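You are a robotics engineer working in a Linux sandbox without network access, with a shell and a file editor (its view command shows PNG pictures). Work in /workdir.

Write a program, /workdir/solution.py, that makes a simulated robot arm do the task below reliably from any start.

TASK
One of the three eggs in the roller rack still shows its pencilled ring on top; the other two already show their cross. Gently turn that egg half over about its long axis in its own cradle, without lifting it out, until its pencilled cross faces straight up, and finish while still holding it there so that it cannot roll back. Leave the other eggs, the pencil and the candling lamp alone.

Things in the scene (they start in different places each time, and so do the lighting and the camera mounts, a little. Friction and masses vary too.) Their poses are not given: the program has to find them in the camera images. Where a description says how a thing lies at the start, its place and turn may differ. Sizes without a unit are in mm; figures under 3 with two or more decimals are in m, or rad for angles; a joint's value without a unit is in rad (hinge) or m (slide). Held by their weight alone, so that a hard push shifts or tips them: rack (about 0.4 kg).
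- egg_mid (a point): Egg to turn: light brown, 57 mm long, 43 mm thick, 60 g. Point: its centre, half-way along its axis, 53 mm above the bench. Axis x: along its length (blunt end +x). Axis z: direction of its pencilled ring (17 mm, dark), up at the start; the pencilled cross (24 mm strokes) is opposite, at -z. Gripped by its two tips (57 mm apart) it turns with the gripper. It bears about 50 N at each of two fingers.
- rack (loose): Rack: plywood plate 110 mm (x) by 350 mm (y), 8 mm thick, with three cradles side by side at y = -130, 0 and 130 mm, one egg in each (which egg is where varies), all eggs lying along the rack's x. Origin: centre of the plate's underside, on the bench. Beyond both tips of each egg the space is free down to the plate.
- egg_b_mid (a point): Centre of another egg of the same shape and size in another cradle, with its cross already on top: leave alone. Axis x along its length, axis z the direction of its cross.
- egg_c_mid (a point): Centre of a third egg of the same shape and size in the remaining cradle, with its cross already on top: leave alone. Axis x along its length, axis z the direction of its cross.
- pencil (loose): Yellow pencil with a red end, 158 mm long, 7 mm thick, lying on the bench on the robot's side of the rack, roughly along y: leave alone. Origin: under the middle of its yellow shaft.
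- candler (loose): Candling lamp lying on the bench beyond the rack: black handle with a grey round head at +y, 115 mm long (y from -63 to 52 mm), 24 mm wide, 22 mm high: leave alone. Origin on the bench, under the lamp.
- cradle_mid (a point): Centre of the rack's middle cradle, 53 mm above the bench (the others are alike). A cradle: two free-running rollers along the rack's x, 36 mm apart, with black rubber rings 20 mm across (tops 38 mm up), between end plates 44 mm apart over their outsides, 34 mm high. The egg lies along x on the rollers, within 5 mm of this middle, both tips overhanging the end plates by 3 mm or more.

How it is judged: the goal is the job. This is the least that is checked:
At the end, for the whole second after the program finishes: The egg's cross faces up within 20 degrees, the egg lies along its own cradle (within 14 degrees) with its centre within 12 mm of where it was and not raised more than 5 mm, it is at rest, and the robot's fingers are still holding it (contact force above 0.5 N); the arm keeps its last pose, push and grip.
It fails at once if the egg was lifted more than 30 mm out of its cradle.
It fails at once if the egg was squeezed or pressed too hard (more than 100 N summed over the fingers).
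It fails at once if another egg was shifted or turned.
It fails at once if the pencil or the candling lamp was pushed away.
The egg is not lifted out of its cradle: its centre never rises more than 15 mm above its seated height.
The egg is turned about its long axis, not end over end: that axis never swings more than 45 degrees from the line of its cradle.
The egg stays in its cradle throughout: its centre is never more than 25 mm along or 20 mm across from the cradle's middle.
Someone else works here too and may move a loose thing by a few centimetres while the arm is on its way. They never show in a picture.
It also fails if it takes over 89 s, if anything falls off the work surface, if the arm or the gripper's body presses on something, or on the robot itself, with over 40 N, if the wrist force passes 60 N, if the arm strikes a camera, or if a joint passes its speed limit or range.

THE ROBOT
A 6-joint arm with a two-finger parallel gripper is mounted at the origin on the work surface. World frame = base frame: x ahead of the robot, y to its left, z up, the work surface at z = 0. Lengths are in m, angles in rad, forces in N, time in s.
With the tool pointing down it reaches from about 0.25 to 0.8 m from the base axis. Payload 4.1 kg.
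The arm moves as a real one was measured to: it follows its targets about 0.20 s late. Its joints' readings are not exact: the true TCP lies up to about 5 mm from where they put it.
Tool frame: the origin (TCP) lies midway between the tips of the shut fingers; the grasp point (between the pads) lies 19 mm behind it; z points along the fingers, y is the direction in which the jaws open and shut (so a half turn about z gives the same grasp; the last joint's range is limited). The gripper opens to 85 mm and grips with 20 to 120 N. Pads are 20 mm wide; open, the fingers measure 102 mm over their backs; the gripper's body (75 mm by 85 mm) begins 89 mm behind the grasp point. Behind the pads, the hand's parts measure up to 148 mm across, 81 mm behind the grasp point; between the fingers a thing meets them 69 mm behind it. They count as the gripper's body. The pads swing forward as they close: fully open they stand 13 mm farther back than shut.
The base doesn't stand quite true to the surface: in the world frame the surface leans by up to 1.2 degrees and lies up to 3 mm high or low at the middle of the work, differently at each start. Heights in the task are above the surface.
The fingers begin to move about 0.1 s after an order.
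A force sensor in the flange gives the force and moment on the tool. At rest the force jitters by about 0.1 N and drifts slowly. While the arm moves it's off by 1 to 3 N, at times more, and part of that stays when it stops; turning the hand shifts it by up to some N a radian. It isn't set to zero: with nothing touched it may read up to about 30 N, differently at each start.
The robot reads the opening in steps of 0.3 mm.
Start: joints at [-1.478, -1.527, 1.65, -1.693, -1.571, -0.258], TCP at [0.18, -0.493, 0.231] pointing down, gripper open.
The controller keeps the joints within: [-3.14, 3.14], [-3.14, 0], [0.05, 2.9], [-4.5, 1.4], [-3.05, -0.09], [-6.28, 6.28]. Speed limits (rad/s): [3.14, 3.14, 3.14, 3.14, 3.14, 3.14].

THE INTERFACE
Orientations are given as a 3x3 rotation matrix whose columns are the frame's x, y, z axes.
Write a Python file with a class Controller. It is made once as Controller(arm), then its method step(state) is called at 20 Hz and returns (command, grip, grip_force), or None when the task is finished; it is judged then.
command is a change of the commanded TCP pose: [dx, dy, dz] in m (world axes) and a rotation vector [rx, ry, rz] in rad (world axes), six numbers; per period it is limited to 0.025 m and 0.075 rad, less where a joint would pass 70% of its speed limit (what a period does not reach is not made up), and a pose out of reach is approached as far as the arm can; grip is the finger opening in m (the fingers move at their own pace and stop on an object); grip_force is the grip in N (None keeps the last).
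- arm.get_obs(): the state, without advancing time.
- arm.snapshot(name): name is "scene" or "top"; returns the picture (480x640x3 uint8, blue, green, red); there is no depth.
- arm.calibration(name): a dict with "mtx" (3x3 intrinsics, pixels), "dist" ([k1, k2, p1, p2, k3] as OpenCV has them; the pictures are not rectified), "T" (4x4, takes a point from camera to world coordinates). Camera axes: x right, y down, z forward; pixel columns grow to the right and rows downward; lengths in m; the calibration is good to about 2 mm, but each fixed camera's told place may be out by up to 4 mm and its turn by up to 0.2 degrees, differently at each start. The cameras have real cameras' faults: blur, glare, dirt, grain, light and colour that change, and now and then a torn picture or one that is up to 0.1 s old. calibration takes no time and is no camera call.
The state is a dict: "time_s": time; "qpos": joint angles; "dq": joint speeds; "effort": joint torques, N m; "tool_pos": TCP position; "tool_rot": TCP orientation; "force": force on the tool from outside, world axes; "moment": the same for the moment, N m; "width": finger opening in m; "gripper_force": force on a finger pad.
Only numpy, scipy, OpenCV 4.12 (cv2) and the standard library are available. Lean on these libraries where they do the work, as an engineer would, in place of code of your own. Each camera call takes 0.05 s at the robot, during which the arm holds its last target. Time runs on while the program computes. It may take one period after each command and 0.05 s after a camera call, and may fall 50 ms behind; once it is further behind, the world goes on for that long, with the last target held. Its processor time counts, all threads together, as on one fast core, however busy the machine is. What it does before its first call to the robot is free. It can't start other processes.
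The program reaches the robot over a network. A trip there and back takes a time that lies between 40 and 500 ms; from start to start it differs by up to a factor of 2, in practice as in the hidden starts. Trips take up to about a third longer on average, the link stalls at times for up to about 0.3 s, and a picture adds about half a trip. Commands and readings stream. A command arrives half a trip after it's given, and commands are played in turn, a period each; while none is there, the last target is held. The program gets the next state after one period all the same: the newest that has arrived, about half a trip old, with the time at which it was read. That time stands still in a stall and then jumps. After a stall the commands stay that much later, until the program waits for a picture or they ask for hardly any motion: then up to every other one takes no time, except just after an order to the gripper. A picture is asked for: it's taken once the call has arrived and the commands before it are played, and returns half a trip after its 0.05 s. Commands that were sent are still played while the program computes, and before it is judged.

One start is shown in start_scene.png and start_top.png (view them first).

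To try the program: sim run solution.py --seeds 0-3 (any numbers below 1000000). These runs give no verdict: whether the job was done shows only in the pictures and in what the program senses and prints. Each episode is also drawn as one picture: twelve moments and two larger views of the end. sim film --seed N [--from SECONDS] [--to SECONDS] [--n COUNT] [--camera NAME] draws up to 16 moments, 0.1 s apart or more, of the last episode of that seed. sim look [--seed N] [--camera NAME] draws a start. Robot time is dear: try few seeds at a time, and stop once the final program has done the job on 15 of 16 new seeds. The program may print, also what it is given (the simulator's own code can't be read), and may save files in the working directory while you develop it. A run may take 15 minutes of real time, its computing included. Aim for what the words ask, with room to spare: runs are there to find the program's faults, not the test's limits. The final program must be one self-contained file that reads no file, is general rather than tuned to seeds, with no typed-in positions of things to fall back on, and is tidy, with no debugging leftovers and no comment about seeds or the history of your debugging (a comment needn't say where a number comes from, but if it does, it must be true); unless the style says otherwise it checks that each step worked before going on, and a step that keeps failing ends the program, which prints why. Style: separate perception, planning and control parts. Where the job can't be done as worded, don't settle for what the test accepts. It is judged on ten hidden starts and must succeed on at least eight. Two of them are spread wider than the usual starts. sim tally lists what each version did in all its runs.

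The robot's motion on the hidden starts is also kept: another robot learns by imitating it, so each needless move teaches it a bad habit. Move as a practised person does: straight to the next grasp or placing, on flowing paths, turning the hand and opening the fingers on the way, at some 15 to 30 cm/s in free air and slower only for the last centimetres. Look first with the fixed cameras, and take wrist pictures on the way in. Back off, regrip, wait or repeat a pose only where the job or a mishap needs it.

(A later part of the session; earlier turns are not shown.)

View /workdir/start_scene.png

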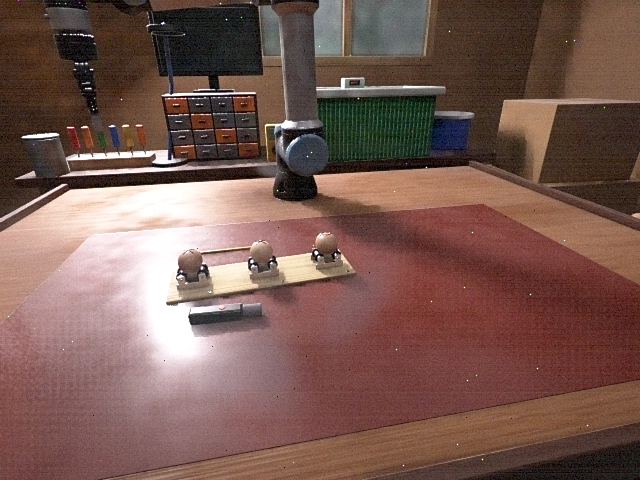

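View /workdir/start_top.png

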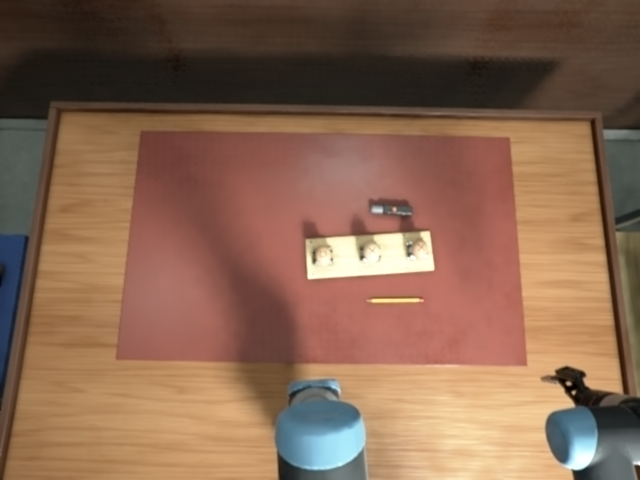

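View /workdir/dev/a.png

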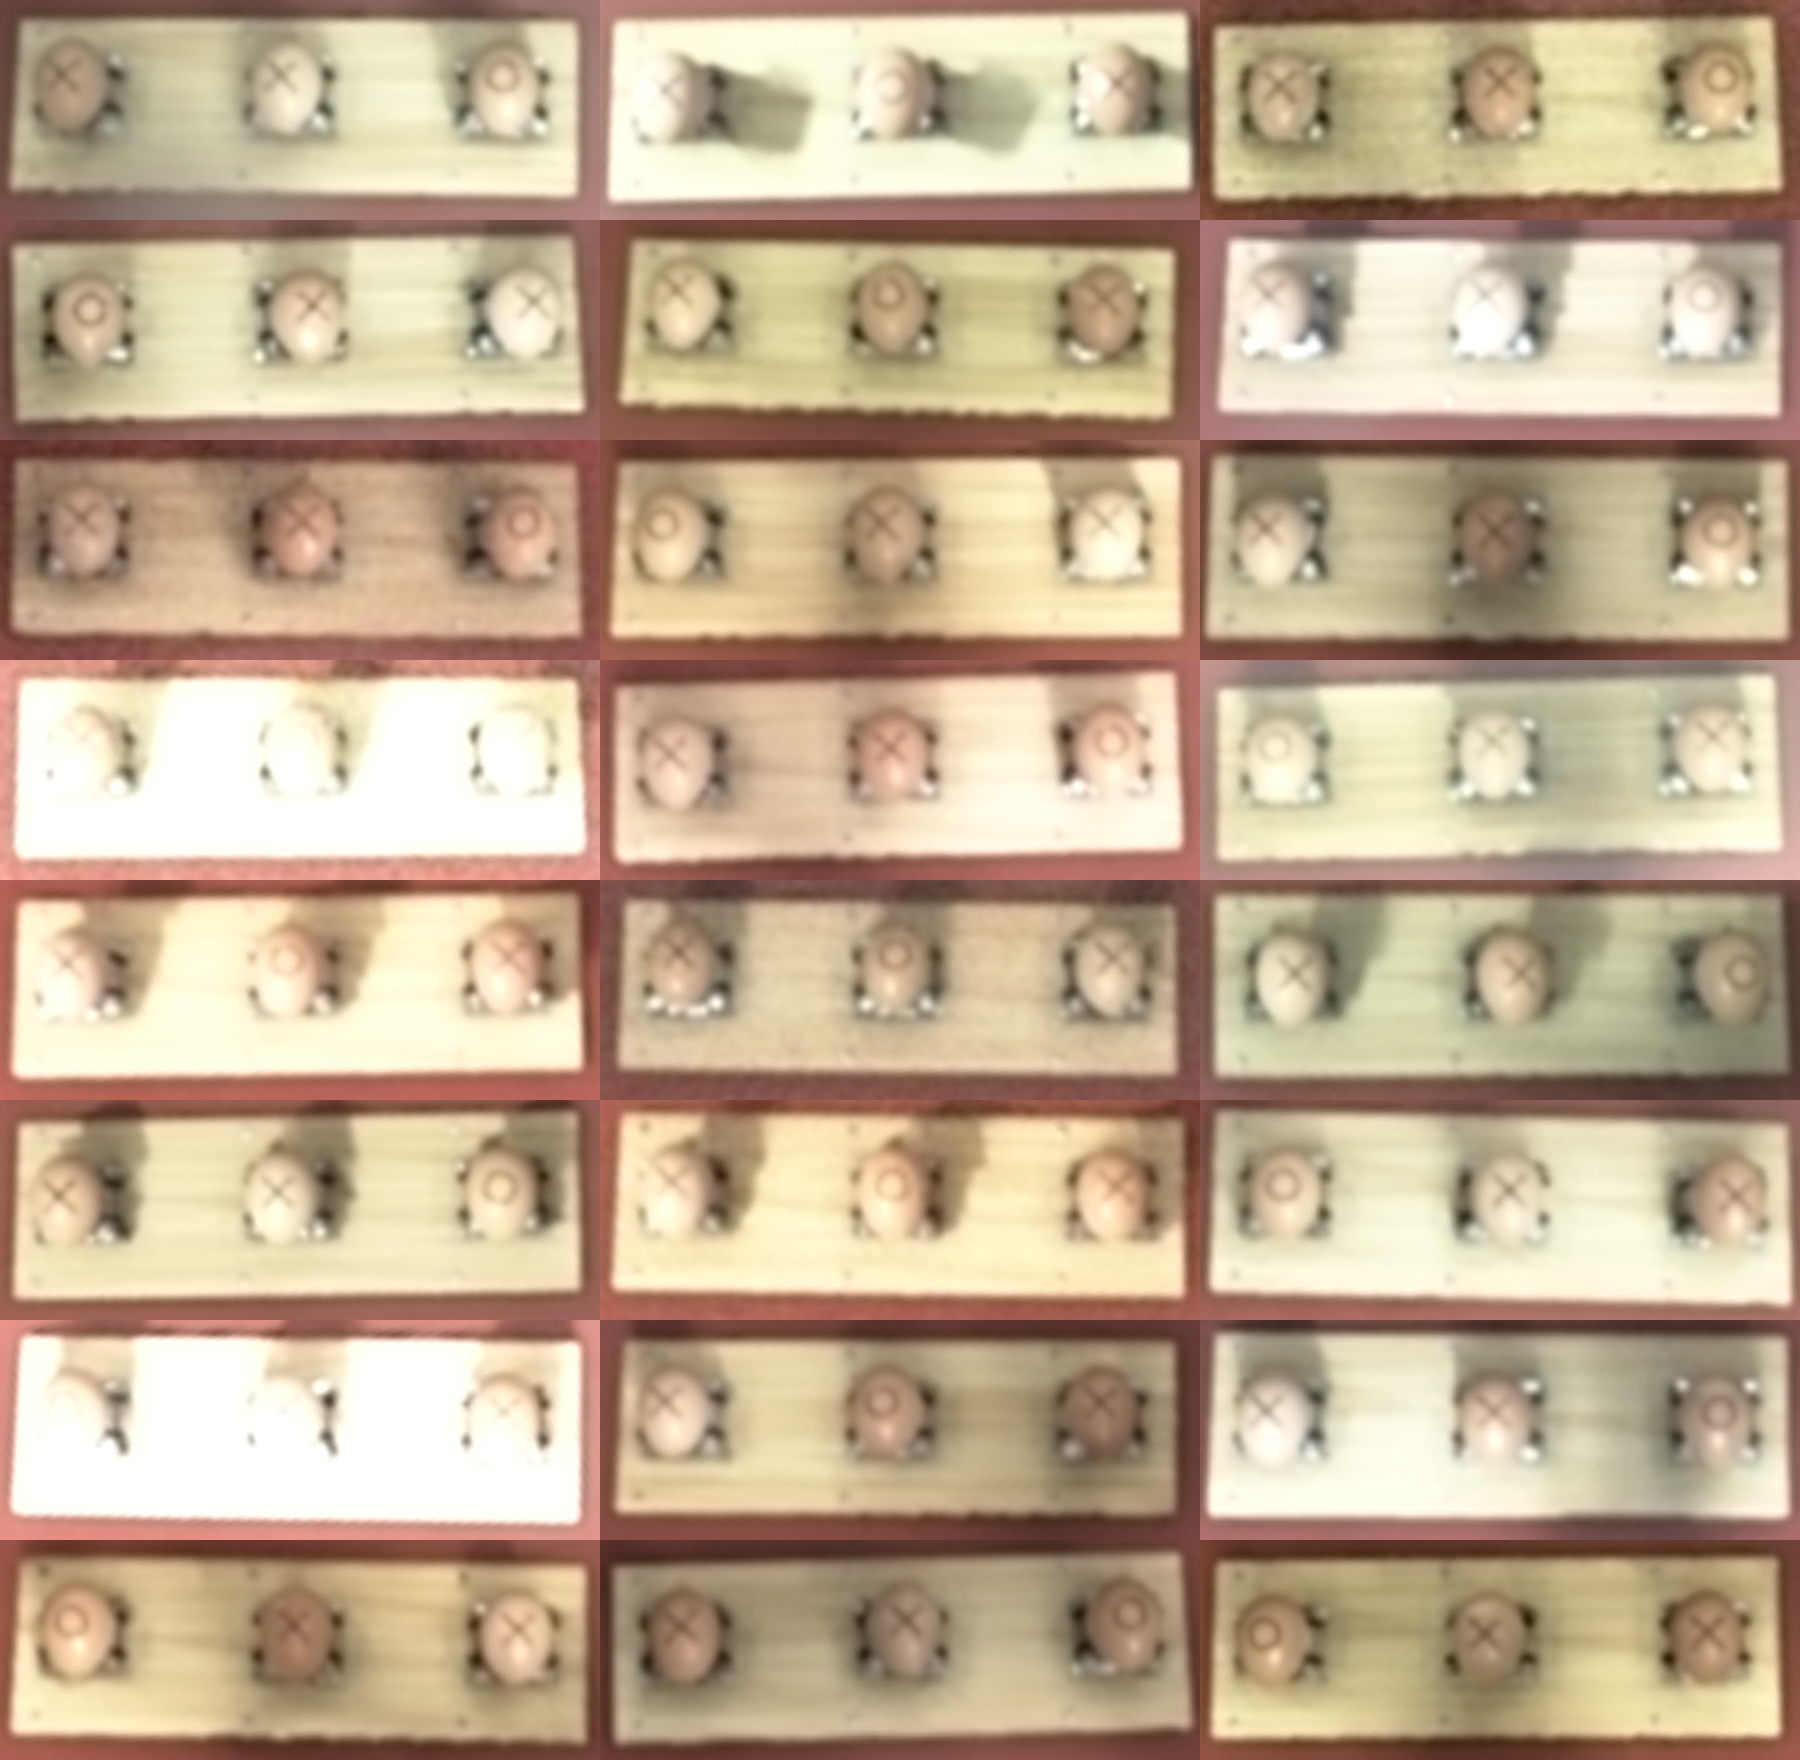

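```bash
cd /workdir; cat > dev/p0.py <<'E'
import numpy as np, cv2, pickle, time
from scipy.spatial.transform import Rotation as Rot
from scipy.optimize import least_squares
from scipy.ndimage import map_coordinates
class Camera:
    def __init__(s,c):
        s.K,s.dist,s.T=np.array(c['mtx']),np.array(c['dist']),np.array(c['T']); s.R=s.T[:3,:3]; s.pos=s.T[:3,3]
    def project(s,P):
        P=np.asarray(P,float); q=(P.reshape(-1,3)-s.pos)@s.R
        return cv2.projectPoints(q,np.zeros(3),np.zeros(3),s.K,s.dist)[0].reshape(P.shape[:-1]+(2,))
    def plan(s,im,o,u,v,size):
        H=s.R.T@np.column_stack([u,v,o-s.pos])
        m=cv2.initUndistortRectifyMap(s.K,s.dist,np.linalg.inv(H),np.eye(3),size,cv2.CV_32FC1)
        return cv2.remap(im,*m,cv2.INTER_LINEAR,borderMode=cv2.BORDER_REPLICATE)
def coarse(cam,im):
    st=.005;o=np.array([.15,-.55,.008])
    g=cam.plan(np.log(im[...,1].astype(np.float32)+10),o,[st,0,0],[0,st,0],(160,220))
    best=(-1,)
    yy,xx=np.mgrid[-45:46,-45:46]*st
    for a in np.radians(np.arange(-60,61,3)):
        u=xx*np.cos(a)+yy*np.sin(a);v=-xx*np.sin(a)+yy*np.cos(a)
        d=np.maximum(abs(u)-.055,abs(v)-.175)
        k=(-d*np.exp(-(d/.008)**2)).astype(np.float32);k[k>0]/=k[k>0].sum();k[k<0]/=-k[k<0].sum()
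        _,m,_,l=cv2.minMaxLoc(cv2.filter2D(g,-1,k))
        if m>best[0]:best=(m,o[0]+l[0]*st,o[1]+l[1]*st,a)
    return best
def fit(cams,ims,p):
    pts=[];tan=[]
    for sg in(-1,1):
        for y in np.linspace(-.165,.165,34): pts.append([sg*.055,y,.008]);tan.append([sg,0,0])
        for x in np.linspace(-.048,.048,13): pts.append([x,sg*.175,.008]);tan.append([0,sg,0])
    pts=np.array(pts);nrm=np.array(tan,float);tan=np.cross(nrm,[0,0,1])
    W=lambda p,P:Rot.from_euler('z',p[3]).apply(P)+p[:3]
    for it in range(3):
        ms=[]
        for c,im in zip(cams,ims):
            uv=c.project(W(p,pts));t=c.project(W(p,pts+tan*1e-3))-uv;n=np.c_[t[:,1],-t[:,0]];n/=np.linalg.norm(n,axis=1)[:,None]
            n*=np.sign(((c.project(W(p,pts+nrm*1e-3))-uv)*n).sum(1))[:,None]
            s=np.arange(-5,5.01,.25);q=uv[:,None]+s[:,None]*n[:,None]
            g=cv2.GaussianBlur(im[...,1].astype(np.float32),(0,0),.7)
            pr=map_coordinates(g,[q[...,1],q[...,0]],order=1);d=pr[:,:-4]-pr[:,4:]
            ms.append((uv+s[2:-2][d.argmax(1)][:,None]*n,n))
        f=lambda p:np.concatenate([((c.project(W(p,pts))-m)*n).sum(1) for c,(m,n) in zip(cams,ms)]+[[p[2]/.001]])
        p=least_squares(f,p,loss='cauchy',x_scale=.001).x
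    return p
E
cat dev/p0.py > dev/t1.py; cat >> dev/t1.py <<'E'
import os
class Controller:
    def __init__(s,arm):
        s.arm=arm;s.cal={n:arm.calibration(n) for n in('top','scene')};s.cams=[Camera(s.cal[n]) for n in('top','scene')]
        s.log=[];s.shots=[];s.g=s.run();s.st=arm.get_obs();s.p=s.st['tool_pos'].copy();s.R=Rot.from_matrix(s.st['tool_rot']);s.w=.085
    def shot(s,tag):
        ims=[s.arm.snapshot(n) for n in('top','scene')];s.shots.append((tag,ims,s.arm.get_obs()));return ims
    def go(s,f,T):
        n=int(T*20)
        for i in range(1,n+1):
            u=i/n;p,R=f(u*u*(3-2*u));c=np.r_[p-s.p,(R*s.R.inv()).as_rotvec()];s.p,s.R=p,R;yield c,s.w,20
    def wait(s,T):
        for i in range(int(T*20)):yield np.zeros(6),s.w,20
    def run(s):
        ims=s.shot('start');b=coarse(s.cams[0],ims[0]);p=fit(s.cams,ims,np.array([b[1],b[2],0,b[3]]));print(b,p)
        k=-1
        def pose(th,back=0,up=0):
            Y=Rot.from_euler('z',p[3]);c=Y.apply([0,.13*k,.053+up])+p[:3]
            R=Y*Rot.from_euler('x',th)*Rot.from_matrix([[0,-1,0],[-1,0,0],[0,0,-1]])
            return c+R.apply([0,0,.019-back]),R
        A=np.radians(45)
        p0,R0=s.p,s.R;p1,R1=pose(A,.06);rv=(R1*R0.inv()).as_rotvec()
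        yield from s.go(lambda u:(p0+(p1-p0)*u,Rot.from_rotvec(rv*u)*R0),2.5)
        yield from s.wait(.4);ims=s.shot('hover')
        p=fit(s.cams,ims,np.array([*coarse(s.cams[0],ims[0])[1:3],0,coarse(s.cams[0],ims[0])[3]]));print(p)
        p0,R0=s.p,s.R;p1,R1=pose(A,.0);rv=(R1*R0.inv()).as_rotvec()
        yield from s.go(lambda u:(p0+(p1-p0)*u,Rot.from_rotvec(rv*u)*R0),1.2)
        yield from s.wait(.4);s.shot('at')
        s.w=.04;yield from s.wait(1);s.shot('grip')
        yield from s.go(lambda u:pose(A-2*A*u,0,.004*np.sin(np.pi*min(u,.8))),2.5)
        yield from s.wait(.4);s.shot('turned')
        s.w=.075;yield from s.wait(.8);s.shot('open')
        yield from s.go(lambda u:pose(-A+2*A*u),1.8)
        yield from s.wait(.4);s.shot('back')
        s.w=.04;yield from s.wait(1);s.shot('grip2')
        yield from s.go(lambda u:pose(A-2*A*u,0,.004*np.sin(np.pi*min(u,.8))),2.5)
        yield from s.wait(.4);s.shot('turned2')
        s.w=.075;yield from s.wait(2);s.shot('open2')
        pickle.dump(dict(cal=s.cal,log=s.log,shots=s.shots,p=p),open('data/t1_%d.pkl'%int(time.time()),'wb'))
    def step(s,st):
        s.st=st;s.log.append((st,s.p.copy(),s.R.as_matrix(),s.w));return next(s.g,None)
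E
python3 - <<'E'
import sys,glob;sys.path.insert(0,'dev')
from p0 import *
for f in glob.glob('data/g_*'):
    d=pickle.load(open(f,'rb'));cams=[Camera(d['cal'][n]) for n in('top','scene')];ims=[d['top'][0],d['scene'][0]]
    t=time.time();b=coarse(cams[0],ims[0]);print(b,time.time()-t);p=np.array([b[1],b[2],0,b[3]]);print(fit(cams,ims,p),fit(cams[:1],ims[:1],p),fit(cams[1:],ims[1:],p),time.time()-t)
E
sim run dev/t1.py --seeds 0; ls pics | tail -3
```

```text
(0.5870125889778137, np.float64(0.6900000000000001), np.float64(0.0050000000000000044), np.float64(-0.3665191429188092)) 0.532665491104126
[ 0.68606208  0.00273258  0.00762814 -0.33811871] [ 0.68895152  0.00412813  0.00070028 -0.34772132] [ 6.78608377e-01  6.54614396e-03  3.81729762e-04 -3.30047517e-01] 0.7454171180725098
(0.6733964085578918, np.float64(0.47), np.float64(0.19999999999999996), np.float64(0.3141592653589793)) 0.5123779773712158
[ 0.47173782  0.20130508 -0.00477663  0.31601165] [4.70940098e-01 2.01364880e-01 3.99533345e-04 3.12934475e-01] [ 4.81177200e-01  1.91818502e-01 -7.99651419e-05  3.20418896e-01] 0.672114372253418
seed 0: ran (26.42 s, 0.96 s of it while the program computed)
  peaks (forces smoothed over 0.04 s; joint_speed as a share of its limit): {'wrist_N': 2.46, 'joint_speed': 0.41}
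  printed:
    (0.5870125889778137, np.float64(0.6900000000000001), np.float64(0.0050000000000000044), np.float64(-0.3665191429188092)) [ 0.68606208  0.00273258  0.00762814 -0.33811871]
    [ 0.68629172  0.00308158  0.00747321 -0.33891699]
seed 0 drawn, picture: /workdir/pics/film_3_0.png
1 run
look_7.png
look_8.png
look_9.png
```

View /workdir/pics/film_3_0.png

```bash
cd /workdir; cat > dev/show.py <<'E'
import sys,glob;sys.path.insert(0,'dev')
from p0 import *
f=sorted(glob.glob('data/t1_*'))[-1];d=pickle.load(open(f,'rb'));cams=[Camera(d['cal'][n]) for n in('top','scene')]
p=d['p'];c=Rot.from_euler('z',p[3]).apply([0,-.13,.07])+p[:3]
for j,(cam,r) in enumerate(zip(cams,(45,70))):
    u,v=cam.project(c).astype(int);o=[]
    for tag,ims,st in d['shots']:
        i=cv2.resize(ims[j][v-r:v+r,u-r:u+r],(480,480),interpolation=cv2.INTER_CUBIC);cv2.putText(i,tag,(5,20),0,.8,(0,255,0),2);o.append(i)
    o+= [o[0]*0]*(12-len(o))
    cv2.imwrite('dev/%s.png'%'ab'[j],np.vstack([np.hstack(o[r*4:r*4+4]) for r in range(3)]))
np.set_printoptions(precision=2,suppress=True,linewidth=200)
f0=d['log'][0][0]['force']
for st,p,R,w in d['log'][::5]: print('%.2f'%st['time_s'],(st['tool_pos']-p)*1e3,st['force']-f0,w,'%.4f %.1f'%(st['width'],st['gripper_force']),st['qpos'])
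E
python3 dev/show.py
```

View /workdir/dev/a.png

View /workdir/dev/b.png

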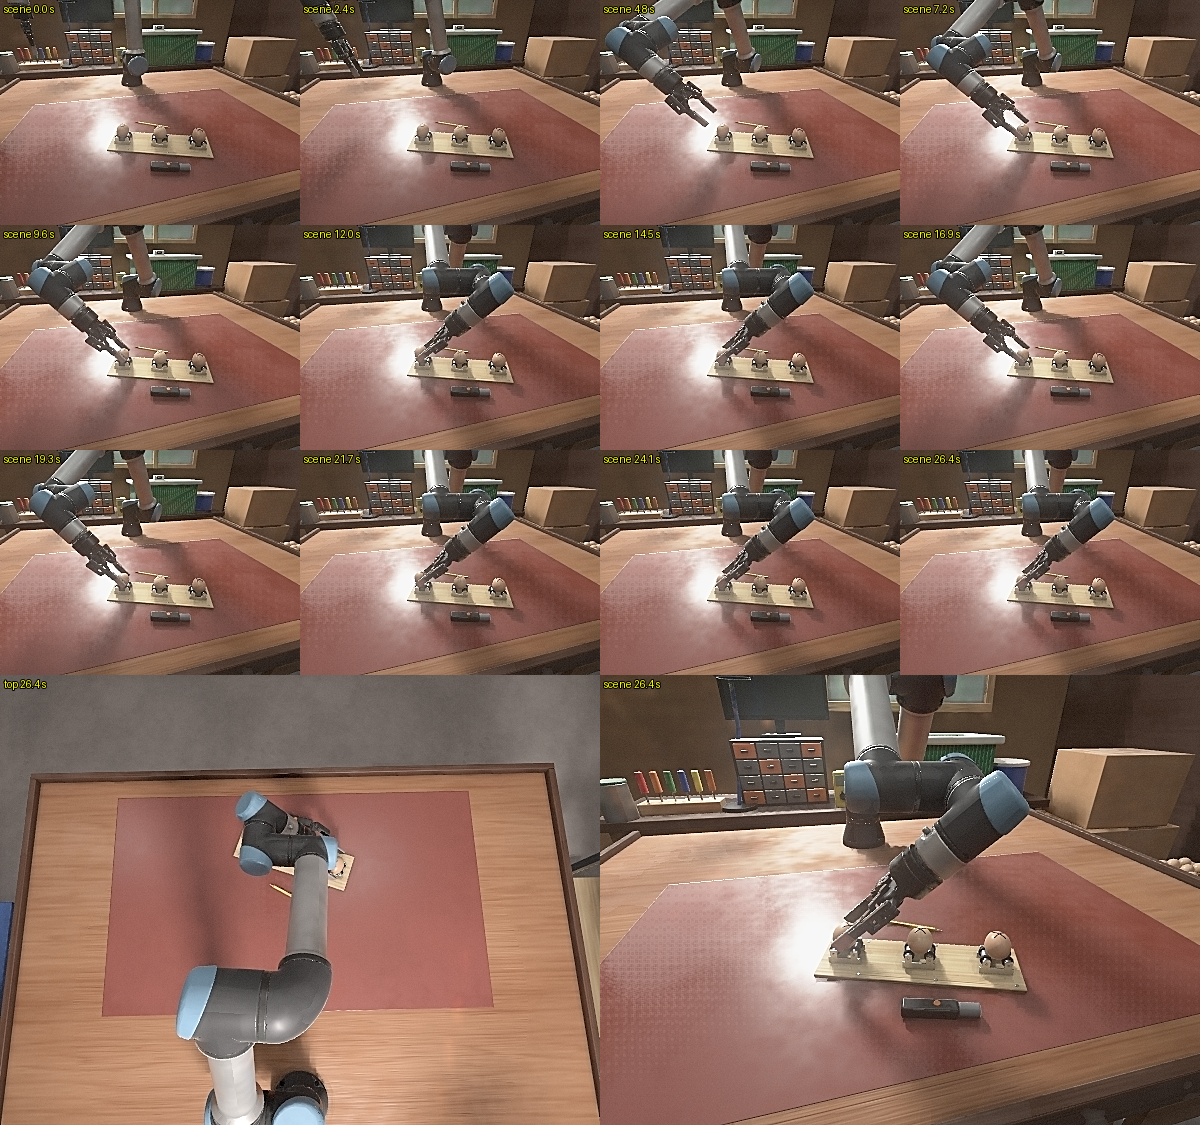

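```text
0.00 [0. 0. 0.] [0. 0. 0.] 0.085 0.0854 0.0 [-1.48 -1.53  1.65 -1.69 -1.57 -0.26]
1.16 [-12.65  -9.67   3.95] [-0.03 -0.35 -0.08] 0.085 0.0854 0.0 [-1.48 -1.53  1.65 -1.69 -1.57 -0.26]
1.39 [-43.33 -33.11  13.57] [-0.88  0.49 -0.69] 0.085 0.0850 0.0 [-1.47 -1.53  1.65 -1.69 -1.57 -0.24]
1.66 [-70.44 -54.09  22.03] [-0.27  0.09  0.65] 0.085 0.0850 0.0 [-1.42 -1.51  1.65 -1.66 -1.56 -0.16]
1.91 [-90.22 -69.75  28.19] [ 0.6  -0.67  0.85] 0.085 0.0850 0.0 [-1.34 -1.49  1.64 -1.61 -1.54 -0.03]
2.16 [-101.89  -79.16   31.86] [ 0.35 -0.23  0.98] 0.085 0.0850 0.0 [-1.25 -1.45  1.63 -1.55 -1.48  0.14]
2.40 [-108.66  -84.57   33.95] [ 1.66 -0.83  1.41] 0.085 0.0850 0.0 [-1.14 -1.39  1.61 -1.52 -1.4   0.32]
2.66 [-101.11  -78.86   31.62] [ 2.34 -1.3   3.17] 0.085 0.0850 0.0 [-1.04 -1.31  1.6  -1.51 -1.28  0.5 ]
2.91 [-86.99 -67.86  27.2 ] [ 3.73 -3.03  3.46] 0.085 0.0850 0.0 [-0.94 -1.23  1.58 -1.53 -1.16  0.66]
3.16 [-64.23 -50.09  20.03] [ 3.16 -2.88  3.41] 0.085 0.0850 0.0 [-0.87 -1.16  1.56 -1.57 -1.04  0.8 ]
3.41 [-32.78 -25.63  10.15] [ 2.95 -3.73  4.55] 0.085 0.0850 0.0 [-0.81 -1.1   1.55 -1.62 -0.94  0.91]
3.65 [-7.63 -5.91  2.31] [ 3.7  -3.35  4.15] 0.085 0.0850 0.0 [-0.78 -1.06  1.55 -1.66 -0.89  0.98]
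5.20 [-0.28 -0.81  0.85] [ 3.5  -3.65  4.56] 0.085 0.0850 0.0 [-0.77 -1.05  1.54 -1.67 -0.87  1.  ]
5.46 [-2.87 -8.23  8.68] [ 3.5  -4.28  4.91] 0.085 0.0850 0.0 [-0.77 -1.05  1.54 -1.67 -0.87  1.  ]
5.70 [ -5.83 -16.85  17.67] [ 3.85 -4.46  4.92] 0.085 0.0850 0.0 [-0.76 -1.05  1.55 -1.69 -0.87  1.01]
5.96 [ -6.62 -19.06  20.01] [ 4.21 -4.22  5.29] 0.085 0.0850 0.0 [-0.75 -1.04  1.57 -1.73 -0.86  1.02]
6.21 [ -5.05 -14.61  15.31] [ 3.75 -4.7   4.97] 0.085 0.0850 0.0 [-0.73 -1.03  1.59 -1.77 -0.86  1.05]
6.44 [-1.96 -5.68  5.92] [ 3.76 -3.74  4.44] 0.085 0.0850 0.0 [-0.71 -1.02  1.61 -1.81 -0.85  1.06]
6.71 [-0.23 -0.63  0.66] [ 4.1  -3.51  4.74] 0.085 0.0850 0.0 [-0.71 -1.01  1.62 -1.84 -0.85  1.07]
7.63 [ 0.01 -0.05  0.02] [ 3.71 -3.8   4.99] 0.04 0.0850 0.0 [-0.7  -1.01  1.62 -1.84 -0.85  1.08]
7.89 [ 0.04 -0.02  0.05] [ 3.87 -5.93  7.96] 0.04 0.0555 13.0 [-0.7  -1.01  1.62 -1.84 -0.85  1.08]
8.13 [ 0.17 -0.22  0.22] [ 4.64 -5.28  5.88] 0.04 0.0548 22.3 [-0.7  -1.01  1.62 -1.84 -0.85  1.08]
8.38 [ 0.16 -0.2   0.2 ] [ 4.32 -4.96  6.22] 0.04 0.0548 22.3 [-0.7  -1.01  1.62 -1.84 -0.85  1.08]
9.31 [0.36 0.4  0.44] [ 4.42 -5.47  6.37] 0.04 0.0548 22.3 [-0.7  -1.01  1.62 -1.84 -0.85  1.08]
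9.57 [0.82 1.8  0.73] [ 4.84 -5.04  6.03] 0.04 0.0548 22.3 [-0.7  -1.02  1.62 -1.85 -0.86  1.09]
9.82 [1.31 3.93 0.68] [ 5.21 -3.47  4.71] 0.04 0.0548 22.2 [-0.68 -1.03  1.63 -1.89 -0.91  1.13]
10.06 [1.7  6.09 0.09] [ 5.52 -2.06  4.01] 0.04 0.0548 22.2 [-0.64 -1.06  1.63 -1.95 -1.02  1.22]
10.31 [ 1.87  7.57 -0.78] [ 4.49 -3.35  2.4 ] 0.04 0.0548 22.1 [-0.57 -1.09  1.63 -2.01 -1.18  1.32]
10.57 [ 1.78  7.71 -1.6 ] [ 4.67 -3.28  0.66] 0.04 0.0548 22.1 [-0.47 -1.1   1.61 -2.05 -1.4   1.44]
10.82 [ 1.51  6.95 -2.05] [ 4.11 -3.49 -0.96] 0.04 0.0548 22.1 [-0.37 -1.08  1.58 -2.06 -1.62  1.54]
11.07 [ 1.02  5.37 -3.28] [ 4.46 -2.78 -3.24] 0.04 0.0548 22.1 [-0.27 -1.04  1.54 -2.04 -1.85  1.65]
11.32 [ 0.43  3.5  -3.73] [ 3.82 -4.15 -4.14] 0.04 0.0548 22.1 [-0.19 -0.99  1.5  -2.   -2.05  1.75]
11.57 [ 0.02  1.71 -2.34] [ 3.73 -3.86 -5.25] 0.04 0.0548 22.1 [-0.13 -0.94  1.46 -1.93 -2.2   1.84]
11.81 [-0.13  0.5  -0.84] [ 3.61 -4.65 -5.65] 0.04 0.0548 22.1 [-0.1  -0.9   1.43 -1.88 -2.29  1.9 ]
12.73 [-0.03  0.03 -0.07] [ 3.22 -4.7  -5.72] 0.075 0.0548 22.1 [-0.09 -0.89  1.42 -1.86 -2.32  1.92]
12.98 [-0.02 -0.02 -0.03] [ 3.51 -4.74 -4.76] 0.075 0.0632 0.0 [-0.09 -0.89  1.42 -1.86 -2.32  1.92]
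13.21 [0.01 0.02 0.01] [ 3.72 -4.88 -4.96] 0.075 0.0750 0.0 [-0.09 -0.89  1.42 -1.86 -2.32  1.92]
14.16 [-0.03 -0.05  2.38] [ 3.74 -4.97 -4.93] 0.075 0.0750 0.0 [-0.09 -0.89  1.42 -1.86 -2.32  1.92]
14.40 [-0.51 -1.6   3.57] [ 3.97 -5.39 -4.79] 0.075 0.0750 0.0 [-0.09 -0.89  1.42 -1.86 -2.32  1.92]
14.65 [-1.77 -4.39  3.12] [ 3.72 -4.51 -5.2 ] 0.075 0.0750 0.0 [-0.1  -0.9   1.44 -1.89 -2.28  1.89]
14.91 [-3.5  -7.43  1.85] [ 3.34 -4.37 -4.49] 0.075 0.0750 0.0 [-0.16 -0.96  1.48 -1.97 -2.13  1.79]
15.16 [-4.58 -9.06 -1.51] [ 3.74 -2.79 -2.37] 0.075 0.0750 0.0 [-0.26 -1.03  1.54 -2.04 -1.87  1.66]
15.39 [-4.6  -8.42 -5.  ] [ 4.98 -3.11  0.38] 0.075 0.0750 0.0 [-0.39 -1.08  1.59 -2.07 -1.58  1.52]
15.65 [-3.6  -5.14 -6.28] [ 5.04 -4.02  1.7 ] 0.075 0.0750 0.0 [-0.53 -1.09  1.62 -2.03 -1.27  1.37]
15.91 [-2.12 -1.73 -4.15] [ 4.27 -2.75  2.97] 0.075 0.0750 0.0 [-0.64 -1.06  1.63 -1.95 -1.02  1.21]
16.16 [-0.72 -0.27 -1.23] [ 3.94 -3.99  3.91] 0.075 0.0750 0.0 [-0.69 -1.02  1.63 -1.86 -0.89  1.11]
17.09 [ 0.01 -0.04  0.02] [ 4.   -3.8   4.63] 0.04 0.0750 0.0 [-0.7  -1.01  1.62 -1.84 -0.85  1.08]
17.32 [ 0.01 -0.03  0.04] [ 4.04 -3.64  3.92] 0.04 0.0691 0.0 [-0.7  -1.01  1.62 -1.84 -0.85  1.08]
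17.59 [ 0.18 -0.22  0.24] [ 4.34 -5.66  5.97] 0.04 0.0548 22.5 [-0.7  -1.01  1.62 -1.84 -0.85  1.08]
17.84 [ 0.19 -0.22  0.23] [ 4.16 -5.72  5.91] 0.04 0.0548 22.5 [-0.7  -1.01  1.62 -1.84 -0.85  1.08]
18.76 [ 0.22 -0.15  0.26] [ 4.09 -5.76  5.93] 0.04 0.0548 22.5 [-0.7  -1.01  1.62 -1.84 -0.85  1.08]
19.00 [0.54 0.89 0.58] [ 4.02 -6.12  5.8 ] 0.04 0.0548 22.5 [-0.7  -1.01  1.62 -1.84 -0.85  1.08]
19.26 [1.   2.57 0.73] [ 4.45 -3.81  4.86] 0.04 0.0548 22.3 [-0.69 -1.02  1.63 -1.86 -0.88  1.11]
19.51 [1.27 4.59 0.27] [ 5.06 -3.33  4.11] 0.04 0.0548 22.3 [-0.66 -1.05  1.63 -1.92 -0.97  1.18]
19.73 [ 1.61  6.46 -0.35] [ 4.45 -2.49  3.28] 0.04 0.0548 22.3 [-0.6  -1.08  1.63 -1.98 -1.1   1.27]
20.01 [ 1.51  6.87 -1.31] [ 4.35 -2.36  0.29] 0.04 0.0548 22.2 [-0.51 -1.1   1.62 -2.04 -1.31  1.39]
20.26 [ 1.47  6.7  -1.75] [ 4.86 -2.56 -0.44] 0.04 0.0548 22.3 [-0.41 -1.09  1.59 -2.06 -1.53  1.5 ]
20.50 [ 1.16  5.75 -2.44] [ 4.04 -2.88 -2.15] 0.04 0.0548 22.3 [-0.31 -1.06  1.56 -2.06 -1.75  1.6 ]
20.74 [ 0.67  4.28 -3.58] [ 3.35 -3.38 -3.94] 0.04 0.0548 22.3 [-0.22 -1.02  1.52 -2.02 -1.96  1.7 ]
21.01 [ 0.14  2.4  -3.  ] [ 3.47 -3.33 -4.85] 0.04 0.0548 22.3 [-0.15 -0.96  1.48 -1.96 -2.14  1.8 ]
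21.26 [-0.14  0.89 -1.42] [ 4.26 -4.41 -5.23] 0.04 0.0548 22.3 [-0.11 -0.91  1.44 -1.9  -2.26  1.88]
21.51 [-0.09  0.25 -0.43] [ 3.34 -4.13 -6.15] 0.04 0.0548 22.3 [-0.09 -0.89  1.43 -1.87 -2.32  1.91]
22.43 [-0.04 -0.01 -0.06] [ 3.88 -4.43 -5.55] 0.075 0.0548 22.3 [-0.09 -0.89  1.42 -1.86 -2.32  1.92]
22.68 [-0.   -0.01  0.  ] [ 3.57 -5.   -5.24] 0.075 0.0732 0.0 [-0.09 -0.89  1.42 -1.86 -2.32  1.92]
22.94 [ 0.   -0.01  0.01] [ 3.74 -4.57 -5.2 ] 0.075 0.0750 0.0 [-0.09 -0.89  1.42 -1.86 -2.32  1.92]
23.19 [ 0.01 -0.    0.01] [ 3.67 -4.86 -5.03] 0.075 0.0750 0.0 [-0.09 -0.89  1.42 -1.86 -2.32  1.92]
23.43 [ 0.02 -0.03  0.02] [ 3.68 -4.64 -5.27] 0.075 0.0750 0.0 [-0.09 -0.89  1.42 -1.86 -2.32  1.92]
23.69 [ 0.02 -0.02  0.04] [ 3.56 -4.92 -5.32] 0.075 0.0750 0.0 [-0.09 -0.89  1.42 -1.86 -2.32  1.92]
23.94 [ 0.03 -0.01  0.04] [ 3.93 -4.57 -5.01] 0.075 0.0750 0.0 [-0.09 -0.89  1.42 -1.86 -2.32  1.92]
24.06 [ 0.01 -0.02  0.01] [ 3.58 -4.82 -5.39] 0.075 0.0750 0.0 [-0.09 -0.89  1.42 -1.86 -2.32  1.92]
```

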